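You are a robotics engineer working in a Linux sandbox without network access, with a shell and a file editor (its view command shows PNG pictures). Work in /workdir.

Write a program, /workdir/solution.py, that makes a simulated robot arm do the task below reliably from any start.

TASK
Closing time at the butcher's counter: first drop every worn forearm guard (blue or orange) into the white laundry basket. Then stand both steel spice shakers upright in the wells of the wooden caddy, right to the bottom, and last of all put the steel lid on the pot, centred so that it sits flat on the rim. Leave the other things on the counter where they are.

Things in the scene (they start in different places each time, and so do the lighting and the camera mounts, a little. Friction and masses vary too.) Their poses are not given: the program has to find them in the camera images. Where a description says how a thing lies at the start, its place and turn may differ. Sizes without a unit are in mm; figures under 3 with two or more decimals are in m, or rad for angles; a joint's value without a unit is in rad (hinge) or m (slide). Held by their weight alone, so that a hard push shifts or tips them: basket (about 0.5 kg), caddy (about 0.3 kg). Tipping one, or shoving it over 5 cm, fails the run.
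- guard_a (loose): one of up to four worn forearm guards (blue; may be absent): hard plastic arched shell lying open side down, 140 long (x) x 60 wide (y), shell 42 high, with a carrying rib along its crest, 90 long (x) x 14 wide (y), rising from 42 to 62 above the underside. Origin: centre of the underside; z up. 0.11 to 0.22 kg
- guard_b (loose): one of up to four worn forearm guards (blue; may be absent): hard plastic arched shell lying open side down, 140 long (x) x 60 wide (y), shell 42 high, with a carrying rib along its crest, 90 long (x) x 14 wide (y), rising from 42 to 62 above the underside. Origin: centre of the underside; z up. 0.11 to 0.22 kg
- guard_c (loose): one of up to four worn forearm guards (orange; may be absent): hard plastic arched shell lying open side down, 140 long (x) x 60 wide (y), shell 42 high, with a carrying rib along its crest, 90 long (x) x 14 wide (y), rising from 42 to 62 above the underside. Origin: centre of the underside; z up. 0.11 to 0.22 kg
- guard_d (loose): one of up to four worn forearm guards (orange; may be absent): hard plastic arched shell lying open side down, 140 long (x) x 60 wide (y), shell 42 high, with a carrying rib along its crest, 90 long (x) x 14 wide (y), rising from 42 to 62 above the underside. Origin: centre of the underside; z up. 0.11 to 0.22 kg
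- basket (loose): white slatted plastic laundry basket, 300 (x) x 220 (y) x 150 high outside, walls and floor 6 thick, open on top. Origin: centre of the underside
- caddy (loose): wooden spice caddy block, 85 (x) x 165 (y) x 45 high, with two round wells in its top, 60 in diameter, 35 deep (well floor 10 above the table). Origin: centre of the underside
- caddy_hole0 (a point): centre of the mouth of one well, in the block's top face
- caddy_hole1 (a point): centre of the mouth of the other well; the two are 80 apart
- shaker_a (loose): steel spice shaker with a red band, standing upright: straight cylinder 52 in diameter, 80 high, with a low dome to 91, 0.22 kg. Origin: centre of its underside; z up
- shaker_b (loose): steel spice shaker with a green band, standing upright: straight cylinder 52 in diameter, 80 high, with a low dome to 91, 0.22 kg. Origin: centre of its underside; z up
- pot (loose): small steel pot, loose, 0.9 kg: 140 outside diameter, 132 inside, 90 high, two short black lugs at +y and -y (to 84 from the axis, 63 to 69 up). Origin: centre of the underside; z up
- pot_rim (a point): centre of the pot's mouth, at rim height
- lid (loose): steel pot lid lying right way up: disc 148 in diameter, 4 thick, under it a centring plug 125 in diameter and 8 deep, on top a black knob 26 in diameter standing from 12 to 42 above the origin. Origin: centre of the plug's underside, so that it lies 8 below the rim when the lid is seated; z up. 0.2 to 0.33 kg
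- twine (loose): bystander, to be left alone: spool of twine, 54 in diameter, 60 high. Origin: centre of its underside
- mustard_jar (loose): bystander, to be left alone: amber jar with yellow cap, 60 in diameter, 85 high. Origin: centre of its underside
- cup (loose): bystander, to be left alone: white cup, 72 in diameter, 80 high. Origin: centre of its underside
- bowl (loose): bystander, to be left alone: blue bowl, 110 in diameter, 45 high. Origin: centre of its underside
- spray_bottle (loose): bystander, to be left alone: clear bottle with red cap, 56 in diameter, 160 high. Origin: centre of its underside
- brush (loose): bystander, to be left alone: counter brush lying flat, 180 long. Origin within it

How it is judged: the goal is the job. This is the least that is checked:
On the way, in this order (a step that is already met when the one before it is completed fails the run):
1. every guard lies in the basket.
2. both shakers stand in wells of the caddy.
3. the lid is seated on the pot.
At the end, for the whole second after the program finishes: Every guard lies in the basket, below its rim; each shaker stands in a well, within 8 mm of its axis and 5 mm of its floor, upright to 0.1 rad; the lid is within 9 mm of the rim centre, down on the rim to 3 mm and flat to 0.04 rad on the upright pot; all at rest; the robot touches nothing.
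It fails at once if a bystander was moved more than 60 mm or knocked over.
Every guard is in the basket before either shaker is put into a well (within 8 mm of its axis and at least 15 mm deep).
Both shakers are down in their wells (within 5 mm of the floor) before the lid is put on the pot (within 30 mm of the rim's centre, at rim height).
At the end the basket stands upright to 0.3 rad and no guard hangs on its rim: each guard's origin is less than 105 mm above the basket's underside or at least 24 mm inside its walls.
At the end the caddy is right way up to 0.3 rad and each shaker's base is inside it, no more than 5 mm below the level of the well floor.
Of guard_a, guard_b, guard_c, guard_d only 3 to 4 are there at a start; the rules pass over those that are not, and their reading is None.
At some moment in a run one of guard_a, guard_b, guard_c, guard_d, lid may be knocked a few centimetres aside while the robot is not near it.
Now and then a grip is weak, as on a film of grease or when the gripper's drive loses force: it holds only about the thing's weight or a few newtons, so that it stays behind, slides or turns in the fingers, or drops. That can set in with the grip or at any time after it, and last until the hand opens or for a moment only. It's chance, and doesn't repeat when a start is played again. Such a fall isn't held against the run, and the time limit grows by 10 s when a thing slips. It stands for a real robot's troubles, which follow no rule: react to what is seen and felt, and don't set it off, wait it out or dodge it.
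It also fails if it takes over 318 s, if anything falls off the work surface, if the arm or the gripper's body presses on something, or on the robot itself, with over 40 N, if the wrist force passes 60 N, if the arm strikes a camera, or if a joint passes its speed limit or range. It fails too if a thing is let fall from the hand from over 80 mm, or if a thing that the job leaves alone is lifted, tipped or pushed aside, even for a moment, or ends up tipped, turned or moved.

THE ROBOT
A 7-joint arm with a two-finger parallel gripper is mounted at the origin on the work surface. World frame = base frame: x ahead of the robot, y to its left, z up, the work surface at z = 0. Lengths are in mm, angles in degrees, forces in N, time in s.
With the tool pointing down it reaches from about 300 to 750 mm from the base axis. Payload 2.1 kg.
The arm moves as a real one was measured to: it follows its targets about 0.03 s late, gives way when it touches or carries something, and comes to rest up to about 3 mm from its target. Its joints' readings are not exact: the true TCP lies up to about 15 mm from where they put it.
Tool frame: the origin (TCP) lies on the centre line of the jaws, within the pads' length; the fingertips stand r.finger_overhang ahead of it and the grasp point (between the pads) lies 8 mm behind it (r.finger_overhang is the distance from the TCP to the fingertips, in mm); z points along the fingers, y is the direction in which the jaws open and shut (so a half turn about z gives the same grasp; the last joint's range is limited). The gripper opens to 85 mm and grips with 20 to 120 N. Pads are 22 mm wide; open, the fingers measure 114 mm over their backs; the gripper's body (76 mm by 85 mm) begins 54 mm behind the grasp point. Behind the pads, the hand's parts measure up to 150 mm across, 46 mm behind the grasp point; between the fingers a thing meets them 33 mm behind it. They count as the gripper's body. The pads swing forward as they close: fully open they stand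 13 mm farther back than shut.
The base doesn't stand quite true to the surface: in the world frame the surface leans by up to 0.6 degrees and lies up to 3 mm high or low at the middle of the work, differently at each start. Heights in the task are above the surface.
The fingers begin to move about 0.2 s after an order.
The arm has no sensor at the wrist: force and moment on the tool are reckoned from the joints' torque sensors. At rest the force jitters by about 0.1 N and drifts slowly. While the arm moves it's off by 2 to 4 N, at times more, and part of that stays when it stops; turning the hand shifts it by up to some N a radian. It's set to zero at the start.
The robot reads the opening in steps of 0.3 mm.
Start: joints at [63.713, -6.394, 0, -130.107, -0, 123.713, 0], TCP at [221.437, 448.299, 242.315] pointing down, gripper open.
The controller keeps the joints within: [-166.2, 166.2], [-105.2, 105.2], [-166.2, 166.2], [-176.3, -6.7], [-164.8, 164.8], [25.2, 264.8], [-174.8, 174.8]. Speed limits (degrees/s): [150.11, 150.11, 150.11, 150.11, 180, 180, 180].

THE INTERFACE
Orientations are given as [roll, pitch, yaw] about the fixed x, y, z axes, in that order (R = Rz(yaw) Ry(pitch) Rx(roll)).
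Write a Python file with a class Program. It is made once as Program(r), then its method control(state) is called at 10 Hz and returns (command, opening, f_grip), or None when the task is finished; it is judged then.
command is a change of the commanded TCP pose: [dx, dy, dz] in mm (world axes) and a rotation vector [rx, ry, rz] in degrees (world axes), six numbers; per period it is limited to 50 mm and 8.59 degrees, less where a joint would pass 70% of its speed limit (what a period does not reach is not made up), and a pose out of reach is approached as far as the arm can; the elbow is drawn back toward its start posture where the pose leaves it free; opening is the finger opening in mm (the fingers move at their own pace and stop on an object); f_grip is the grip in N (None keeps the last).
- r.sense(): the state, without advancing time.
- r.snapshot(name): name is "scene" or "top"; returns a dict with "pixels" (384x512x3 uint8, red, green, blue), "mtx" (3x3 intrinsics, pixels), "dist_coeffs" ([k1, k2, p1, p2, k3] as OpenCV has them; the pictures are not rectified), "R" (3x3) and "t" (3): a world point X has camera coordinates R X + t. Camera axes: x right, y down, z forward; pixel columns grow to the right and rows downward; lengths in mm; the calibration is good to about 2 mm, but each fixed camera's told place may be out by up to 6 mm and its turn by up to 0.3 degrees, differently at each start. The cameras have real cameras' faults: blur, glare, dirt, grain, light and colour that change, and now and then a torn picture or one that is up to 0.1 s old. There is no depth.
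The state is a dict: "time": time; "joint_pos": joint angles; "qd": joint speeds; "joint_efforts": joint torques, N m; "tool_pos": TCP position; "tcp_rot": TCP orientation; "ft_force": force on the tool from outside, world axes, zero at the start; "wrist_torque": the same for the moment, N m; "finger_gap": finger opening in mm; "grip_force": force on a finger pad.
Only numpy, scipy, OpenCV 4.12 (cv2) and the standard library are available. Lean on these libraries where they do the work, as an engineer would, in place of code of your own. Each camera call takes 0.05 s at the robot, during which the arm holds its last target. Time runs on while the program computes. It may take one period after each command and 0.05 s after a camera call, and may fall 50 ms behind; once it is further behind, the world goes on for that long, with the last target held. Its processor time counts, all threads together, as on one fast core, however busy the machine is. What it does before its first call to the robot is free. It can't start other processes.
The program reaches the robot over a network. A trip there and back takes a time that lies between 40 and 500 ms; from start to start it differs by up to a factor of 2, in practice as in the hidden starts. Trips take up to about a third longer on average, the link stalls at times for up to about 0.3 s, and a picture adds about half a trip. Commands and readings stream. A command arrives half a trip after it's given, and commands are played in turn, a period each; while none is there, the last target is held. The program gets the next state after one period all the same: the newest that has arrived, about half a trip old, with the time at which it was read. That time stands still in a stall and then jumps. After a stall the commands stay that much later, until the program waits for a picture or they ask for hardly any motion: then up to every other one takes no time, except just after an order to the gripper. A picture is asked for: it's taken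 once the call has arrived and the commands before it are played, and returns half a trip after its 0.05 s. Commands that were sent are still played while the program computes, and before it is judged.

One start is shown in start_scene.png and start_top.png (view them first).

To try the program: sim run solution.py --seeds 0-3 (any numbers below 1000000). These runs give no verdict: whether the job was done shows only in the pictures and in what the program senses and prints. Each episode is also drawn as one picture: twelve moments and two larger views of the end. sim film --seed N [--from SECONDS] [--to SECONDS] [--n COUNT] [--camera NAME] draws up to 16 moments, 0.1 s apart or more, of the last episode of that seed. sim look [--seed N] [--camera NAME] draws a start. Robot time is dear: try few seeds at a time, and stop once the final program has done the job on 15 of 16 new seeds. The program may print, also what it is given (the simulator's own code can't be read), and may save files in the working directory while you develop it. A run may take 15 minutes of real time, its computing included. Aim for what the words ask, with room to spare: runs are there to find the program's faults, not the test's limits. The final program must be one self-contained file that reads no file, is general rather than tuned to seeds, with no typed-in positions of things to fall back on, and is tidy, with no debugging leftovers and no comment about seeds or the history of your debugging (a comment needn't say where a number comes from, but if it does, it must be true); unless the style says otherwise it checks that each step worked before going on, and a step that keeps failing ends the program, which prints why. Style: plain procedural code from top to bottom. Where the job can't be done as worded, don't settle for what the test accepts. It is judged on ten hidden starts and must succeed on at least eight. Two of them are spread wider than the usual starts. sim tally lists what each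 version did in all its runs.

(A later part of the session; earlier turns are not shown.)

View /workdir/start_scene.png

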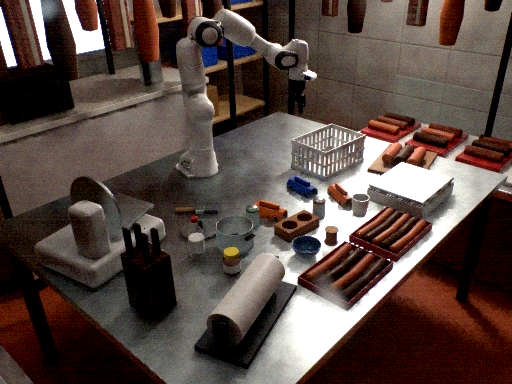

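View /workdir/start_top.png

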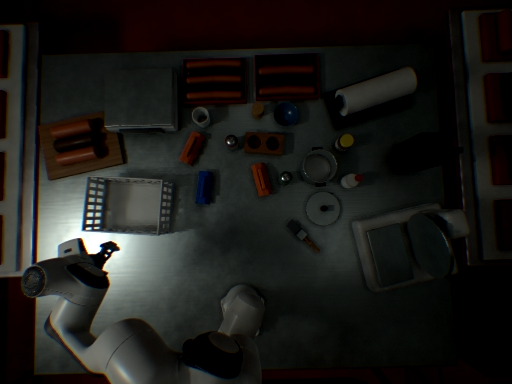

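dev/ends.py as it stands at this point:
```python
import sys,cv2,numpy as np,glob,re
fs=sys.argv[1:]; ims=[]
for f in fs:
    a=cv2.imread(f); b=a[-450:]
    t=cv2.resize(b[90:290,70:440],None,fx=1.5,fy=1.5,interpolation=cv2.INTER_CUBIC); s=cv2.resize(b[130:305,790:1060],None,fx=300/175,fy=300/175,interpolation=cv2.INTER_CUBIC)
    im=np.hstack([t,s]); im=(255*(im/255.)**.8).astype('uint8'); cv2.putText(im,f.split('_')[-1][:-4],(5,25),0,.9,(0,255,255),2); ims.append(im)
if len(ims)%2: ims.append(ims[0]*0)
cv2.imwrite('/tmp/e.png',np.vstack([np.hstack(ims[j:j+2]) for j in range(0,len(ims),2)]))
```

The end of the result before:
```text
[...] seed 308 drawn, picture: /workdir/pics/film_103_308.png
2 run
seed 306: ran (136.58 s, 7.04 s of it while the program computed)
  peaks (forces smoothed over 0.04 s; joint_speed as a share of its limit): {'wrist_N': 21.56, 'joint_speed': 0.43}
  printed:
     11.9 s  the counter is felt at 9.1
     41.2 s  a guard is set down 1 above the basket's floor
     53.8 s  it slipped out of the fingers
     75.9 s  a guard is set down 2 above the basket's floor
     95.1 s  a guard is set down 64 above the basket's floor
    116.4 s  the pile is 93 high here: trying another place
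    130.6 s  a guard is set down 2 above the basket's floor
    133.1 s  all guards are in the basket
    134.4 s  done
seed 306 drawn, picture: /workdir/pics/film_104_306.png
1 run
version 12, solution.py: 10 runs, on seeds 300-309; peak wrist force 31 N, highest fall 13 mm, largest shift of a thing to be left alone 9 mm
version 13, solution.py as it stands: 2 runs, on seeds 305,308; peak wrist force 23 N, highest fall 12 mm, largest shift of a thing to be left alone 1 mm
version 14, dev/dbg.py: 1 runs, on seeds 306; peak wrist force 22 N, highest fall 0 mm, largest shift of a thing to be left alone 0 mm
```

```bash
cd /workdir && python -m pyflakes solution.py; awk 'length>120' solution.py; grep -n -i "seed\|debug\|todo\|open(" solution.py; md5sum solution.py; sim run solution.py --seeds 400-407 --film | grep -v drawn; sim tally | tail -2; cd dev; python ends.py ../pics/film_*_40{0,1,2,3,4,5,6,7}.png
```

View /tmp/e.png

```text
cc4ec57078f63ffef39e3d4cfd0af771  solution.py
seed 400: ran (197.42 s, 8.38 s of it while the program computed)
  peaks (forces smoothed over 0.04 s; joint_speed as a share of its limit): {'wrist_N': 21.14, 'joint_speed': 0.63}
  printed:
     11.4 s  the counter is felt at 7.6
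     39.3 s  a guard is set down -2 above the basket's floor
     59.6 s  a guard is set down -2 above the basket's floor
     82.0 s  a guard is set down -2 above the basket's floor
    100.2 s  a guard is set down 61 above the basket's floor
    102.7 s  all guards are in the basket
    133.0 s  it sinks 35.8 of 35 at try 1
    137.1 s  a shaker stands in its well
    168.2 s  it sinks 36.9 of 35 at try 1
    172.0 s  a shaker stands in its well
    191.4 s  it sinks 7.6 of 8 at try 1
    195.1 s  the lid is seated, seen 0.9 from where the pot's centre was
    195.1 s  done
seed 401: ran (194.8 s, 7.92 s of it while the program computed)
  peaks (forces smoothed over 0.04 s; joint_speed as a share of its limit): {'wrist_N': 22.11, 'joint_speed': 0.6}
  printed:
     11.2 s  the counter is felt at 6.8
     38.8 s  a guard is set down 1 above the basket's floor
     58.7 s  a guard is set down 8 above the basket's floor
     77.6 s  a guard is set down 2 above the basket's floor
     89.0 s  the grip feels weak: gripping again
     98.1 s  a guard is set down 63 above the basket's floor
    100.5 s  all guards are in the basket
    127.0 s  it sinks 35.5 of 35 at try 1
    130.3 s  a shaker stands in its well
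    157.8 s  it sinks 35.7 of 35 at try 1
    161.4 s  a shaker stands in its well
    187.3 s  it sinks 8.0 of 8 at try 5
    192.6 s  the lid is seated, seen 4.2 from where the pot's centre was
    192.6 s  done
seed 402: ran (175.85 s, 7.25 s of it while the program computed)
  peaks (forces smoothed over 0.04 s; joint_speed as a share of its limit): {'wrist_N': 20.79, 'joint_speed': 0.6}
  printed:
     12.3 s  the counter is felt at 5.1
     38.4 s  a guard is set down -2 above the basket's floor
     60.3 s  a guard is set down -3 above the basket's floor
     80.5 s  a guard is set down -2 above the basket's floor
     83.2 s  all guards are in the basket
    113.9 s  it sinks 37.1 of 35 at try 1
    118.4 s  a shaker stands in its well
    145.6 s  it sinks 34.4 of 35 at try 1
    149.8 s  a shaker stands in its well
    169.4 s  it sinks 7.4 of 8 at try 1
    173.3 s  the lid is seated, seen 0.7 from where the pot's centre was
    173.3 s  done
seed 403: ran (184.87 s, 7.97 s of it while the program computed)
  peaks (forces smoothed over 0.04 s; joint_speed as a share of its limit): {'wrist_N': 19.48, 'joint_speed': 0.65}
  printed:
     11.0 s  the counter is felt at 4.7
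     36.6 s  a guard is set down 0 above the basket's floor
     57.4 s  a guard is set down 0 above the basket's floor
     69.4 s  the grip feels weak: gripping again
     83.7 s  a guard is set down 1 above the basket's floor
     99.4 s  a guard is set down 63 above the basket's floor
    101.9 s  all guards are in the basket
    126.8 s  it sinks 35.2 of 35 at try 1
    130.3 s  a shaker stands in its well
    157.0 s  it sinks 34.7 of 35 at try 1
    161.6 s  a shaker stands in its well
    178.6 s  it sinks 8.0 of 8 at try 1
    182.7 s  the lid is seated, seen 1.7 from where the pot's centre was
    182.7 s  done
seed 404: ran (159.49 s, 7.2 s of it while the program computed)
  peaks (forces smoothed over 0.04 s; joint_speed as a share of its limit): {'wrist_N': 26.41, 'joint_speed': 0.66}
  printed:
     12.2 s  the counter is felt at 0.8
     41.1 s  a guard is set down 4 above the basket's floor
     63.0 s  a guard is set down -1 above the basket's floor
     82.7 s  a guard is set down -0 above the basket's floor
     85.4 s  all guards are in the basket
    112.5 s  it sinks 35.2 of 35 at try 1
    115.6 s  a shaker stands in its well
    131.2 s  it sinks 31.0 of 35 at try 1
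    134.3 s  a shaker stands in its well
    152.8 s  it sinks 7.5 of 8 at try 1
    157.0 s  the lid is seated, seen 0.4 from where the pot's centre was
    157.0 s  done
seed 405: ran (181.99 s, 6.86 s of it while the program computed)
  peaks (forces smoothed over 0.04 s; joint_speed as a share of its limit): {'wrist_N': 21.43, 'joint_speed': 0.58}
  printed:
     11.3 s  the counter is felt at 5.8
     41.2 s  a guard is set down -0 above the basket's floor
     62.2 s  a guard is set down 30 above the basket's floor
     86.3 s  a guard is set down -2 above the basket's floor
     89.0 s  all guards are in the basket
    119.6 s  it sinks 35.9 of 35 at try 1
    123.0 s  a shaker stands in its well
    151.4 s  it sinks 32.7 of 35 at try 1
    155.0 s  a shaker stands in its well
    175.5 s  it sinks 7.7 of 8 at try 1
    179.4 s  the lid is seated, seen 3.9 from where the pot's centre was
    179.4 s  done
seed 406: ran (157.72 s, 7.49 s of it while the program computed)
  peaks (forces smoothed over 0.04 s; joint_speed as a share of its limit): {'wrist_N': 23.45, 'joint_speed': 0.61}
  printed:
     11.1 s  the counter is felt at 7.5
     35.7 s  a guard is set down 4 above the basket's floor
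     55.5 s  a guard is set down 3 above the basket's floor
     74.6 s  a guard is set down 1 above the basket's floor
     77.3 s  all guards are in the basket
    104.9 s  it sinks 35.5 of 35 at try 1
    108.2 s  a shaker stands in its well
    132.2 s  it sinks 35.7 of 35 at try 1
    135.3 s  a shaker stands in its well
    151.5 s  it sinks 7.9 of 8 at try 1
    155.4 s  the lid is seated, seen 2.7 from where the pot's centre was
    155.4 s  done
seed 407: ran (179.12 s, 7.79 s of it while the program computed)
  peaks (forces smoothed over 0.04 s; joint_speed as a share of its limit): {'wrist_N': 24.67, 'joint_speed': 0.59}
  printed:
     13.3 s  the counter is felt at 2.1
     41.5 s  a guard is set down -1 above the basket's floor
     63.0 s  a guard is set down -2 above the basket's floor
     82.9 s  a guard is set down -2 above the basket's floor
     85.6 s  all guards are in the basket
    117.0 s  it sinks 36.3 of 35 at try 1
    121.2 s  a shaker stands in its well
    140.1 s  the grip feels weak: gripping again
    148.5 s  it sinks 34.9 of 35 at try 1
    152.7 s  a shaker stands in its well
    171.8 s  it sinks 8.1 of 8 at try 1
    176.6 s  the lid is seated, seen 2.5 from where the pot's centre was
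    176.6 s  done
8 run
version 13, solution.py as it stands: 10 runs, on seeds 305,308,400-407; peak wrist force 26 N, highest fall 12 mm, largest shift of a thing to be left alone 1 mm
version 14, dev/dbg.py: 1 runs, on seeds 306; peak wrist force 22 N, highest fall 0 mm, largest shift of a thing to be left alone 0 mm
```

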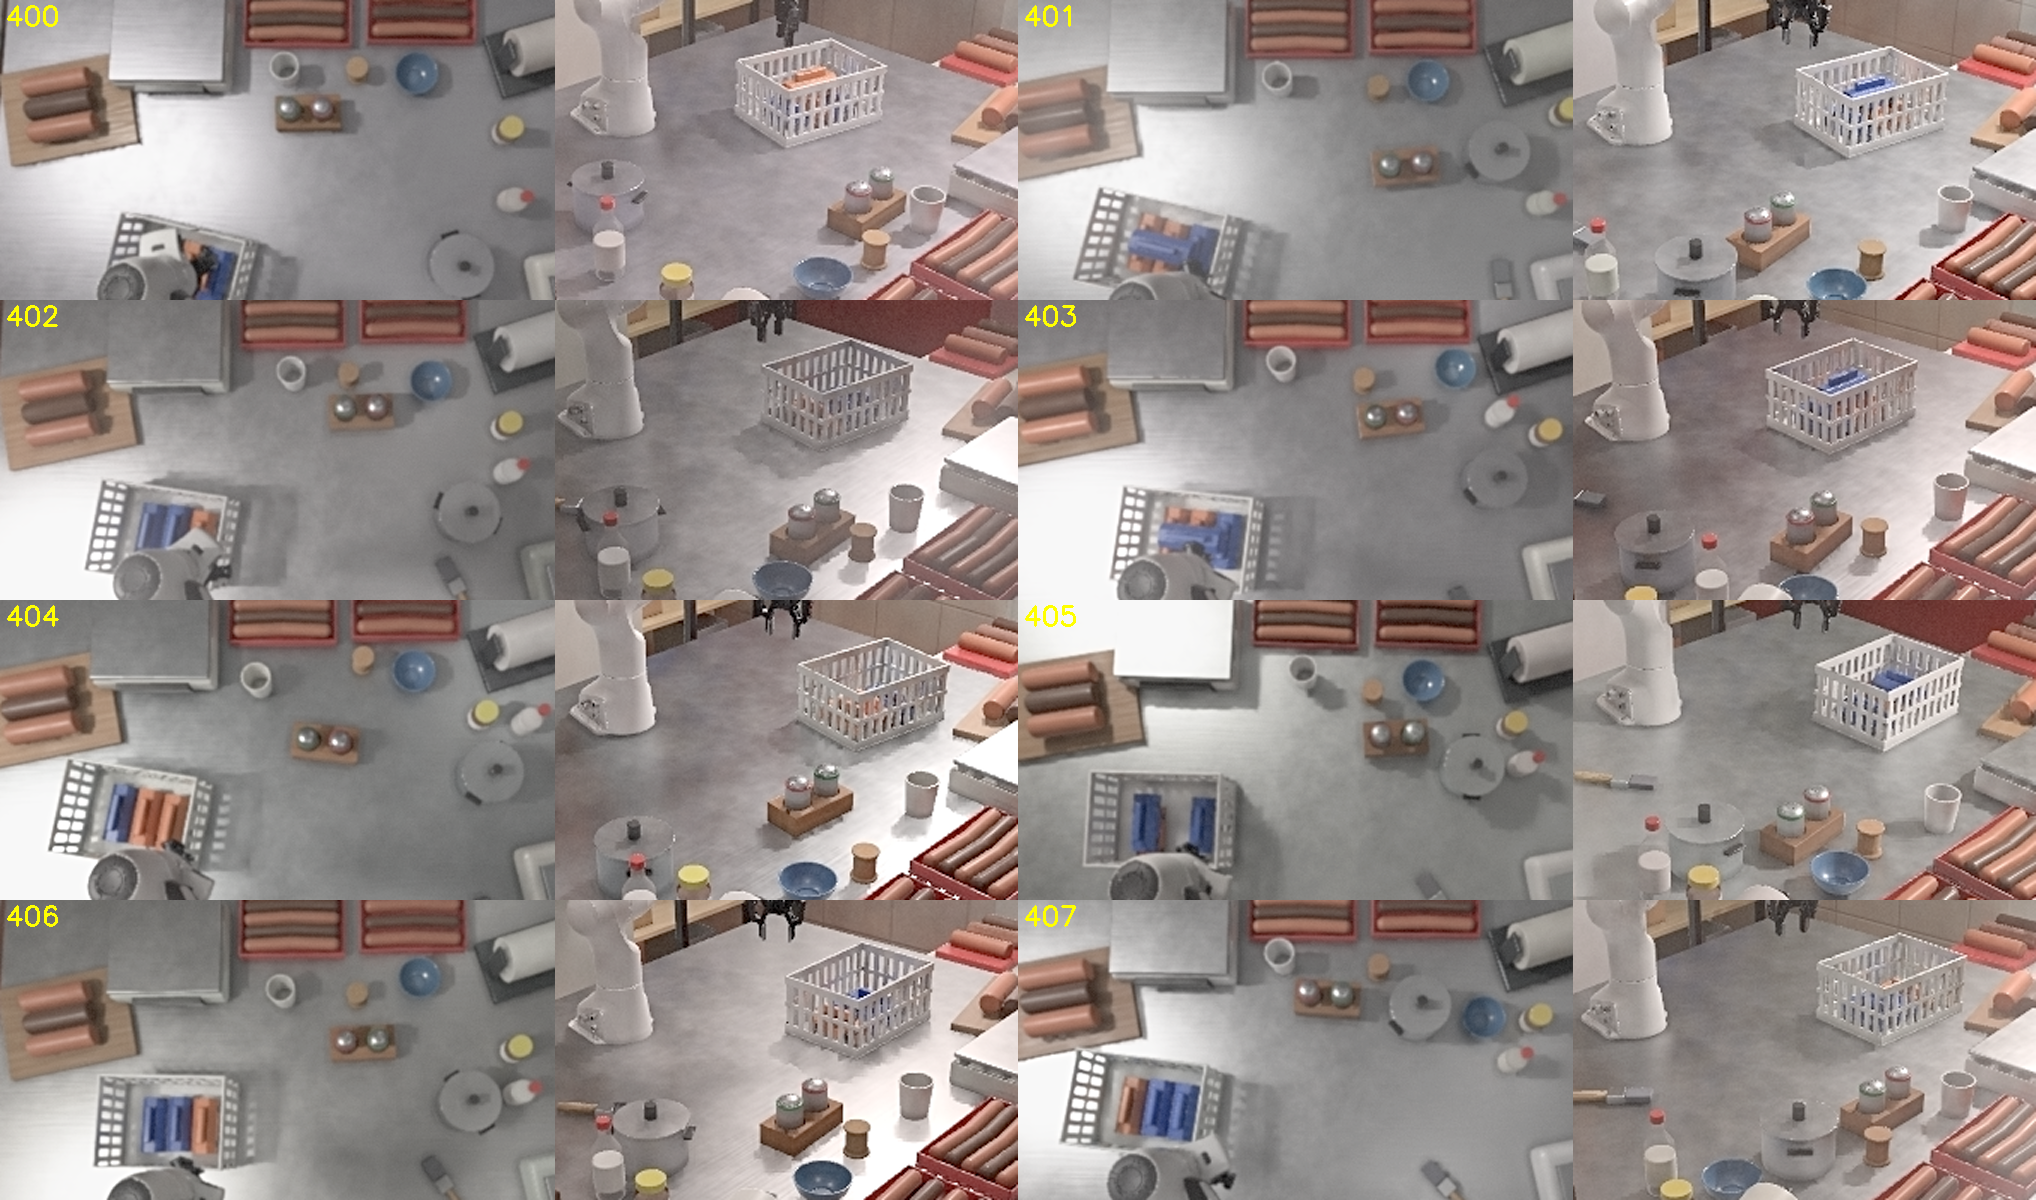

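```bash
cd /workdir && sim run solution.py --seeds 408-415 --film | grep -v drawn; sim tally | tail -2; md5sum solution.py; cd dev; python ends.py ../pics/film_*_40{8,9}.png ../pics/film_*_41{0,1,2,3,4,5}.png
```

View /tmp/e.png

```text
seed 408: ran (178.04 s, 8.04 s of it while the program computed)
  peaks (forces smoothed over 0.04 s; joint_speed as a share of its limit): {'wrist_N': 33.31, 'joint_speed': 0.65}
  printed:
     12.0 s  the counter is felt at 0.3
     37.0 s  a guard is set down 4 above the basket's floor
     59.6 s  a guard is set down 1 above the basket's floor
     69.3 s  it lies close to something: drawing it 6 clear
     79.7 s  a guard is set down 2 above the basket's floor
     98.1 s  a guard is set down 63 above the basket's floor
    100.6 s  all guards are in the basket
    127.0 s  it sinks 35.4 of 35 at try 1
    131.1 s  a shaker stands in its well
    145.2 s  it sinks 35.6 of 35 at try 1
    149.6 s  a shaker stands in its well
    172.4 s  it sinks 7.6 of 8 at try 3
    175.8 s  the lid is seated, seen 2.8 from where the pot's centre was
    175.8 s  done
seed 409: ran (198.33 s, 8.1 s of it while the program computed)
  peaks (forces smoothed over 0.04 s; joint_speed as a share of its limit): {'wrist_N': 19.11, 'joint_speed': 0.46}
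  printed:
     12.2 s  the counter is felt at 3.1
     44.2 s  a guard is set down -1 above the basket's floor
     63.0 s  a guard is set down -1 above the basket's floor
     83.6 s  a guard is set down -1 above the basket's floor
    101.9 s  a guard is set down 60 above the basket's floor
    104.5 s  all guards are in the basket
    132.5 s  it sinks 31.3 of 35 at try 1
    136.3 s  a shaker stands in its well
    166.6 s  it sinks 34.4 of 35 at try 1
    170.4 s  a shaker stands in its well
    191.9 s  it sinks 7.6 of 8 at try 1
    195.8 s  the lid is seated, seen 0.7 from where the pot's centre was
    195.8 s  done
seed 410: ran (234.76 s, 8.19 s of it while the program computed)
  peaks (forces smoothed over 0.04 s; joint_speed as a share of its limit): {'wrist_N': 21.83, 'joint_speed': 0.56}
  printed:
     11.3 s  the counter is felt at 5.0
     36.2 s  a guard is set down 5 above the basket's floor
     54.0 s  a guard is set down 5 above the basket's floor
     73.3 s  a guard is set down 62 above the basket's floor
     93.3 s  the pile is 91 high here: trying another place
    100.6 s  a guard is set down 74 above the basket's floor
    103.0 s  all guards are in the basket
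    124.5 s  the grip is giving way: setting it down
    142.3 s  it sinks 35.2 of 35 at try 1
    145.3 s  a shaker stands in its well
    172.1 s  it sinks 35.4 of 35 at try 1
    175.5 s  a shaker stands in its well
    228.6 s  it sinks 7.8 of 8 at try 15
    232.5 s  the lid is seated, seen 3.0 from where the pot's centre was
    232.5 s  done
seed 411: ran (188.52 s, 8.01 s of it while the program computed)
  peaks (forces smoothed over 0.04 s; joint_speed as a share of its limit): {'wrist_N': 28.73, 'joint_speed': 0.63}
  printed:
     12.3 s  the counter is felt at 0.8
     31.4 s  it lies close to something: drawing it 6 clear
     39.3 s  a guard is set down -2 above the basket's floor
     59.5 s  a guard is set down -4 above the basket's floor
     81.9 s  a guard is set down -4 above the basket's floor
    100.4 s  a guard is set down 59 above the basket's floor
    103.0 s  all guards are in the basket
    130.0 s  it sinks 33.4 of 35 at try 1
    133.5 s  a shaker stands in its well
    160.9 s  it sinks 32.6 of 35 at try 1
    164.6 s  a shaker stands in its well
    182.4 s  it sinks 7.5 of 8 at try 1
    186.1 s  the lid is seated, seen 1.3 from where the pot's centre was
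    186.1 s  done
seed 412: ran (177.82 s, 7.23 s of it while the program computed)
  peaks (forces smoothed over 0.04 s; joint_speed as a share of its limit): {'wrist_N': 18.31, 'joint_speed': 0.55}
  printed:
     11.8 s  the counter is felt at 3.1
     39.0 s  a guard is set down -4 above the basket's floor
     59.9 s  a guard is set down -4 above the basket's floor
     80.5 s  a guard is set down 1 above the basket's floor
     83.0 s  all guards are in the basket
    108.3 s  it sinks 35.7 of 35 at try 1
    112.8 s  a shaker stands in its well
    138.6 s  it sinks 35.9 of 35 at try 1
    143.0 s  a shaker stands in its well
    152.8 s  it lies close to something: drawing it 18 clear
    171.2 s  it sinks 8.1 of 8 at try 6
    175.4 s  the lid is seated, seen 3.2 from where the pot's centre was
    175.4 s  done
seed 413: ran (174.58 s, 7.19 s of it while the program computed)
  peaks (forces smoothed over 0.04 s; joint_speed as a share of its limit): {'wrist_N': 24.4, 'joint_speed': 0.59}
  printed:
     12.6 s  the counter is felt at 5.9
     41.1 s  a guard is set down 0 above the basket's floor
     61.1 s  a guard is set down -0 above the basket's floor
     82.8 s  a guard is set down 1 above the basket's floor
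     85.5 s  all guards are in the basket
    112.2 s  it sinks 35.2 of 35 at try 1
    116.2 s  a shaker stands in its well
    144.0 s  it sinks 35.2 of 35 at try 1
    148.2 s  a shaker stands in its well
    168.0 s  it sinks 7.6 of 8 at try 1
    172.1 s  the lid is seated, seen 3.4 from where the pot's centre was
    172.1 s  done
seed 414: ran (182.63 s, 7.81 s of it while the program computed)
  peaks (forces smoothed over 0.04 s; joint_speed as a share of its limit): {'wrist_N': 25.4, 'joint_speed': 0.53}
  printed:
     12.7 s  the counter is felt at 3.9
     39.7 s  a guard is set down -0 above the basket's floor
     63.0 s  a guard is set down -1 above the basket's floor
     85.9 s  a guard is set down -6 above the basket's floor
    104.5 s  a guard is set down 59 above the basket's floor
    107.0 s  all guards are in the basket
    133.5 s  it sinks 34.6 of 35 at try 1
    137.6 s  a shaker stands in its well
    154.1 s  it sinks 36.6 of 35 at try 1
    157.8 s  a shaker stands in its well
    176.5 s  it sinks 7.5 of 8 at try 1
    180.0 s  the lid is seated, seen 2.0 from where the pot's centre was
    180.0 s  done
seed 415: ran (231.76 s, 9.46 s of it while the program computed)
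  peaks (forces smoothed over 0.04 s; joint_speed as a share of its limit): {'wrist_N': 25.42, 'joint_speed': 0.53}
  printed:
     11.8 s  the counter is felt at 3.9
     38.8 s  it slipped out of the fingers
     59.3 s  a guard is set down -2 above the basket's floor
     81.6 s  a guard is set down -1 above the basket's floor
    104.5 s  a guard is set down -0 above the basket's floor
    117.2 s  the grip is giving way: setting it down
    139.3 s  a guard is set down 61 above the basket's floor
    141.6 s  all guards are in the basket
    168.4 s  it sinks 35.5 of 35 at try 1
    172.5 s  a shaker stands in its well
    199.6 s  it sinks 35.2 of 35 at try 1
    203.5 s  a shaker stands in its well
    225.9 s  it sinks 8.6 of 8 at try 3
    229.4 s  the lid is seated, seen 1.3 from where the pot's centre was
    229.4 s  done
8 run
version 13, solution.py as it stands: 18 runs, on seeds 305,308,400-415; peak wrist force 33 N, highest fall 12 mm, largest shift of a thing to be left alone 1 mm
version 14, dev/dbg.py: 1 runs, on seeds 306; peak wrist force 22 N, highest fall 0 mm, largest shift of a thing to be left alone 0 mm
cc4ec57078f63ffef39e3d4cfd0af771  solution.py
```

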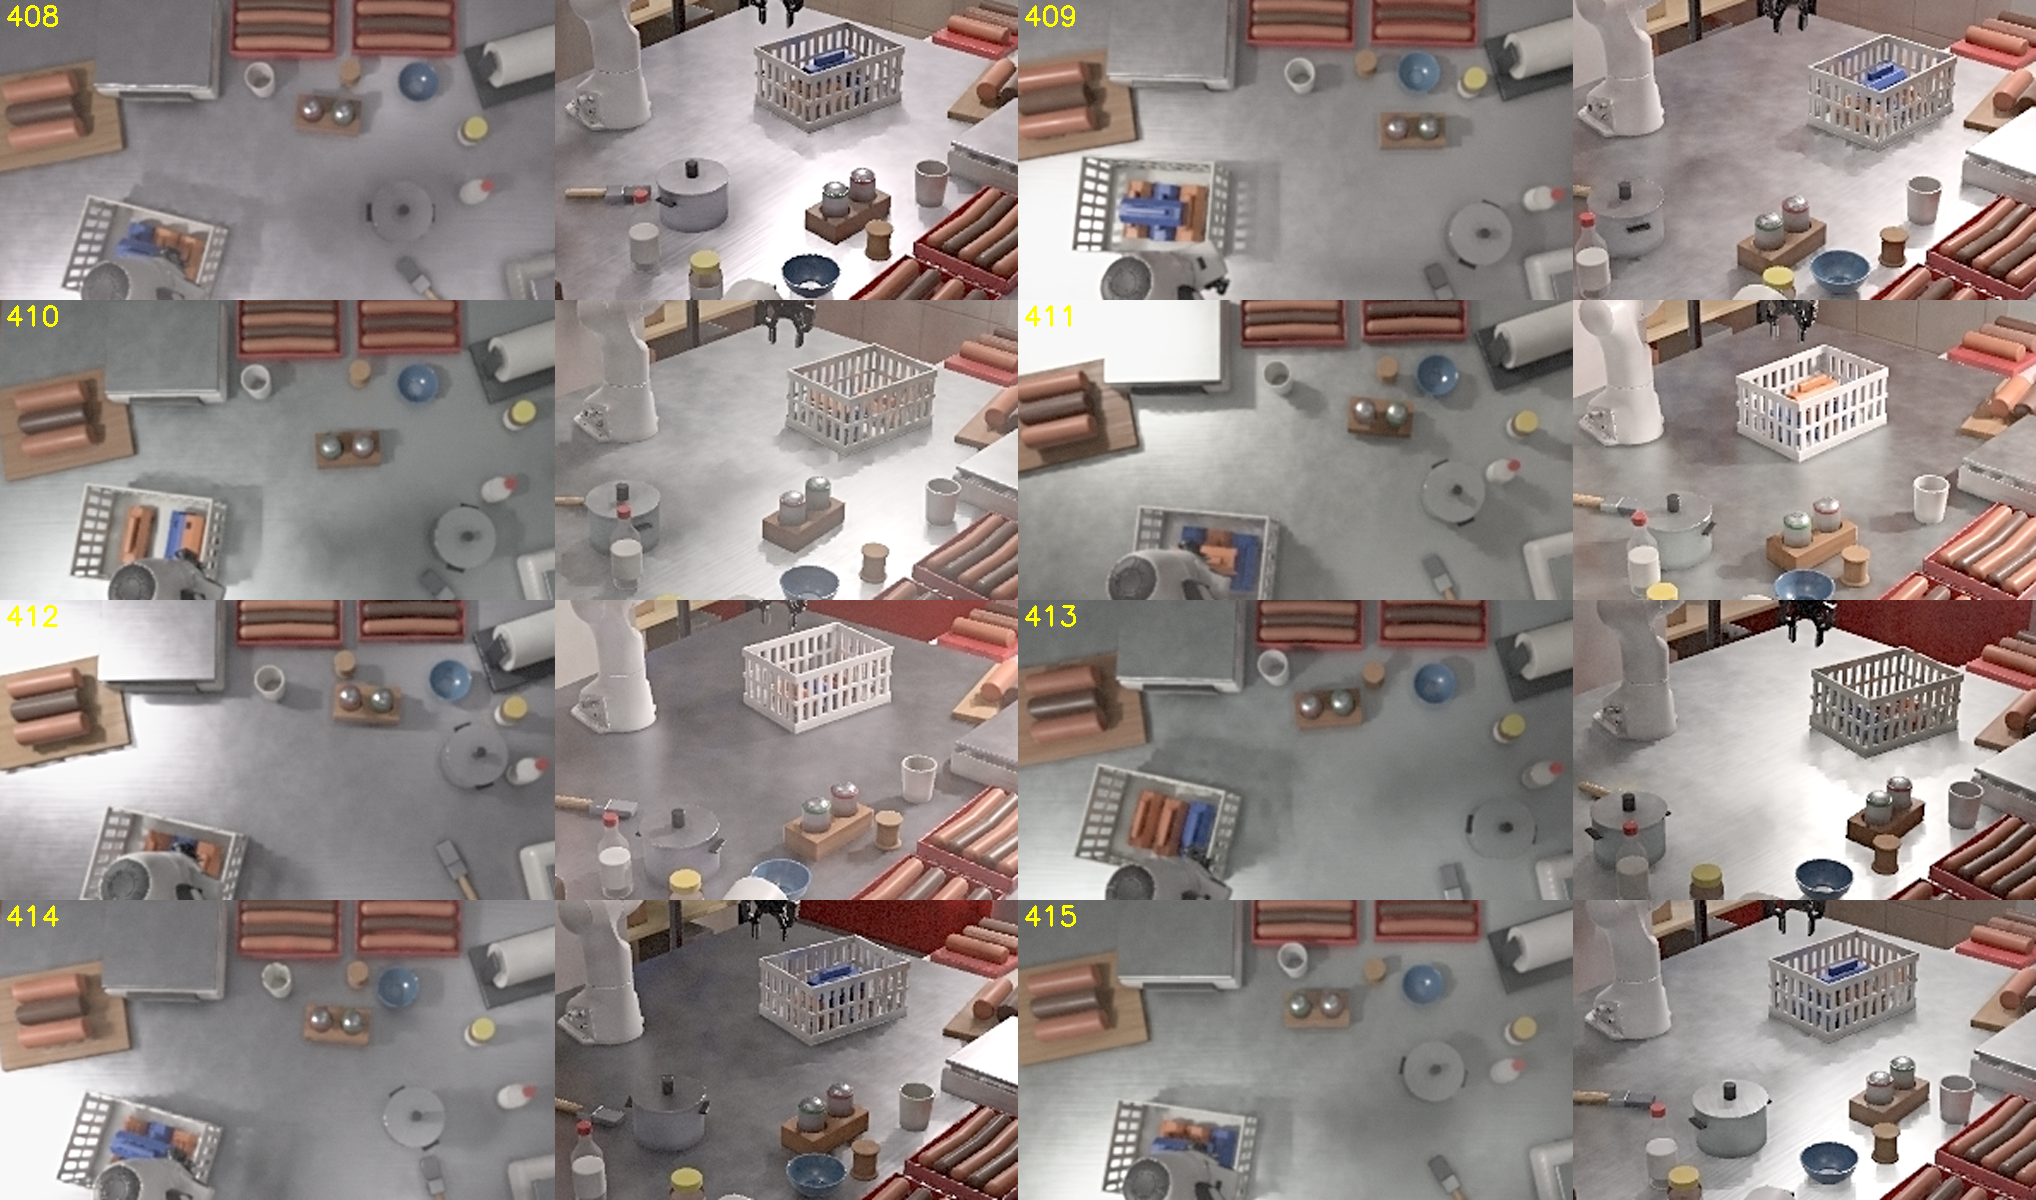

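```bash
cd /workdir && a=$(sim film --seed 410 --from 44 --to 103.5 --n 2 --camera top | cut -d' ' -f2); b=$(sim film --seed 410 --from 76 --to 103.5 --n 2 --camera scene| cut -d' ' -f2); c=$(sim film --seed 410 --from 56.5 --to 76 --n 2 --camera top| cut -d' ' -f2); python - $a $b $c <<'E'
import cv2,sys,glob,numpy as np
a,b,c=[cv2.imread(f) for f in sys.argv[1:]]
z=lambda x:cv2.resize(x,(480,400),interpolation=cv2.INTER_CUBIC)
r1=[z(a[200:300,110:230]),z(c[200:300,110:230]),z(c[200:300,710:830]),z(a[200:300,710:830])]
r2=[z(b[135:235,905:1025])]
for s in (404,409,410):
    e=cv2.imread(glob.glob('pics/film_*_%d.png'%s)[0])[-450:]
    r2.append(z(e[225:300,880:970]))
cv2.imwrite('/tmp/d.png',np.vstack([np.hstack(r1),np.hstack(r2)]))
E
```

View /tmp/d.png

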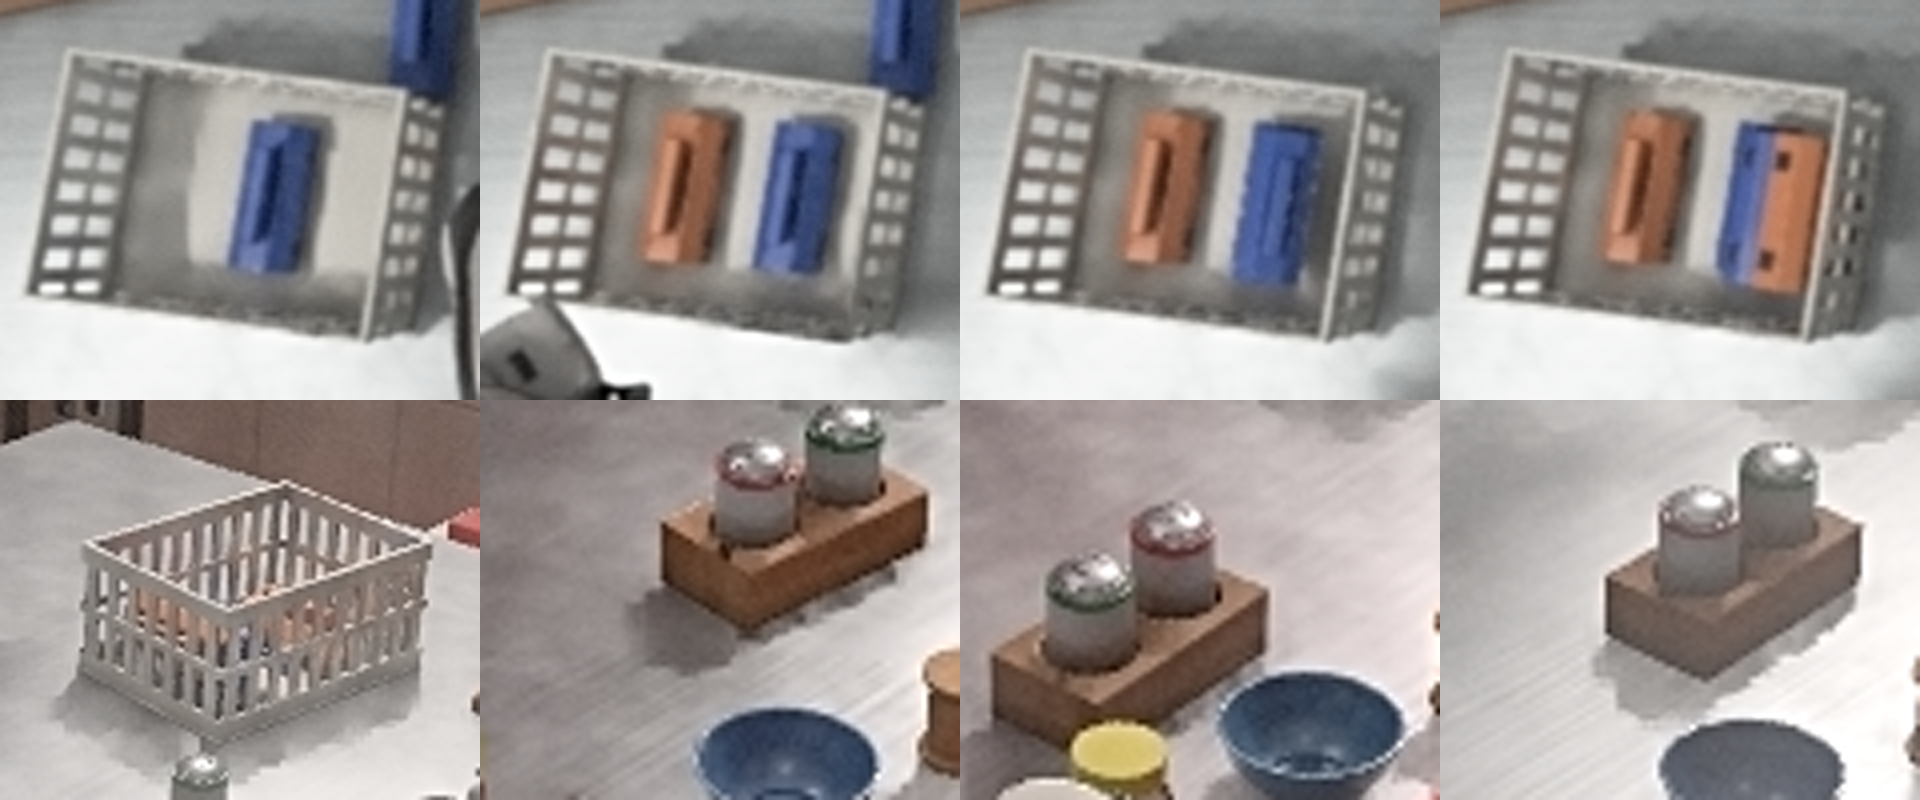

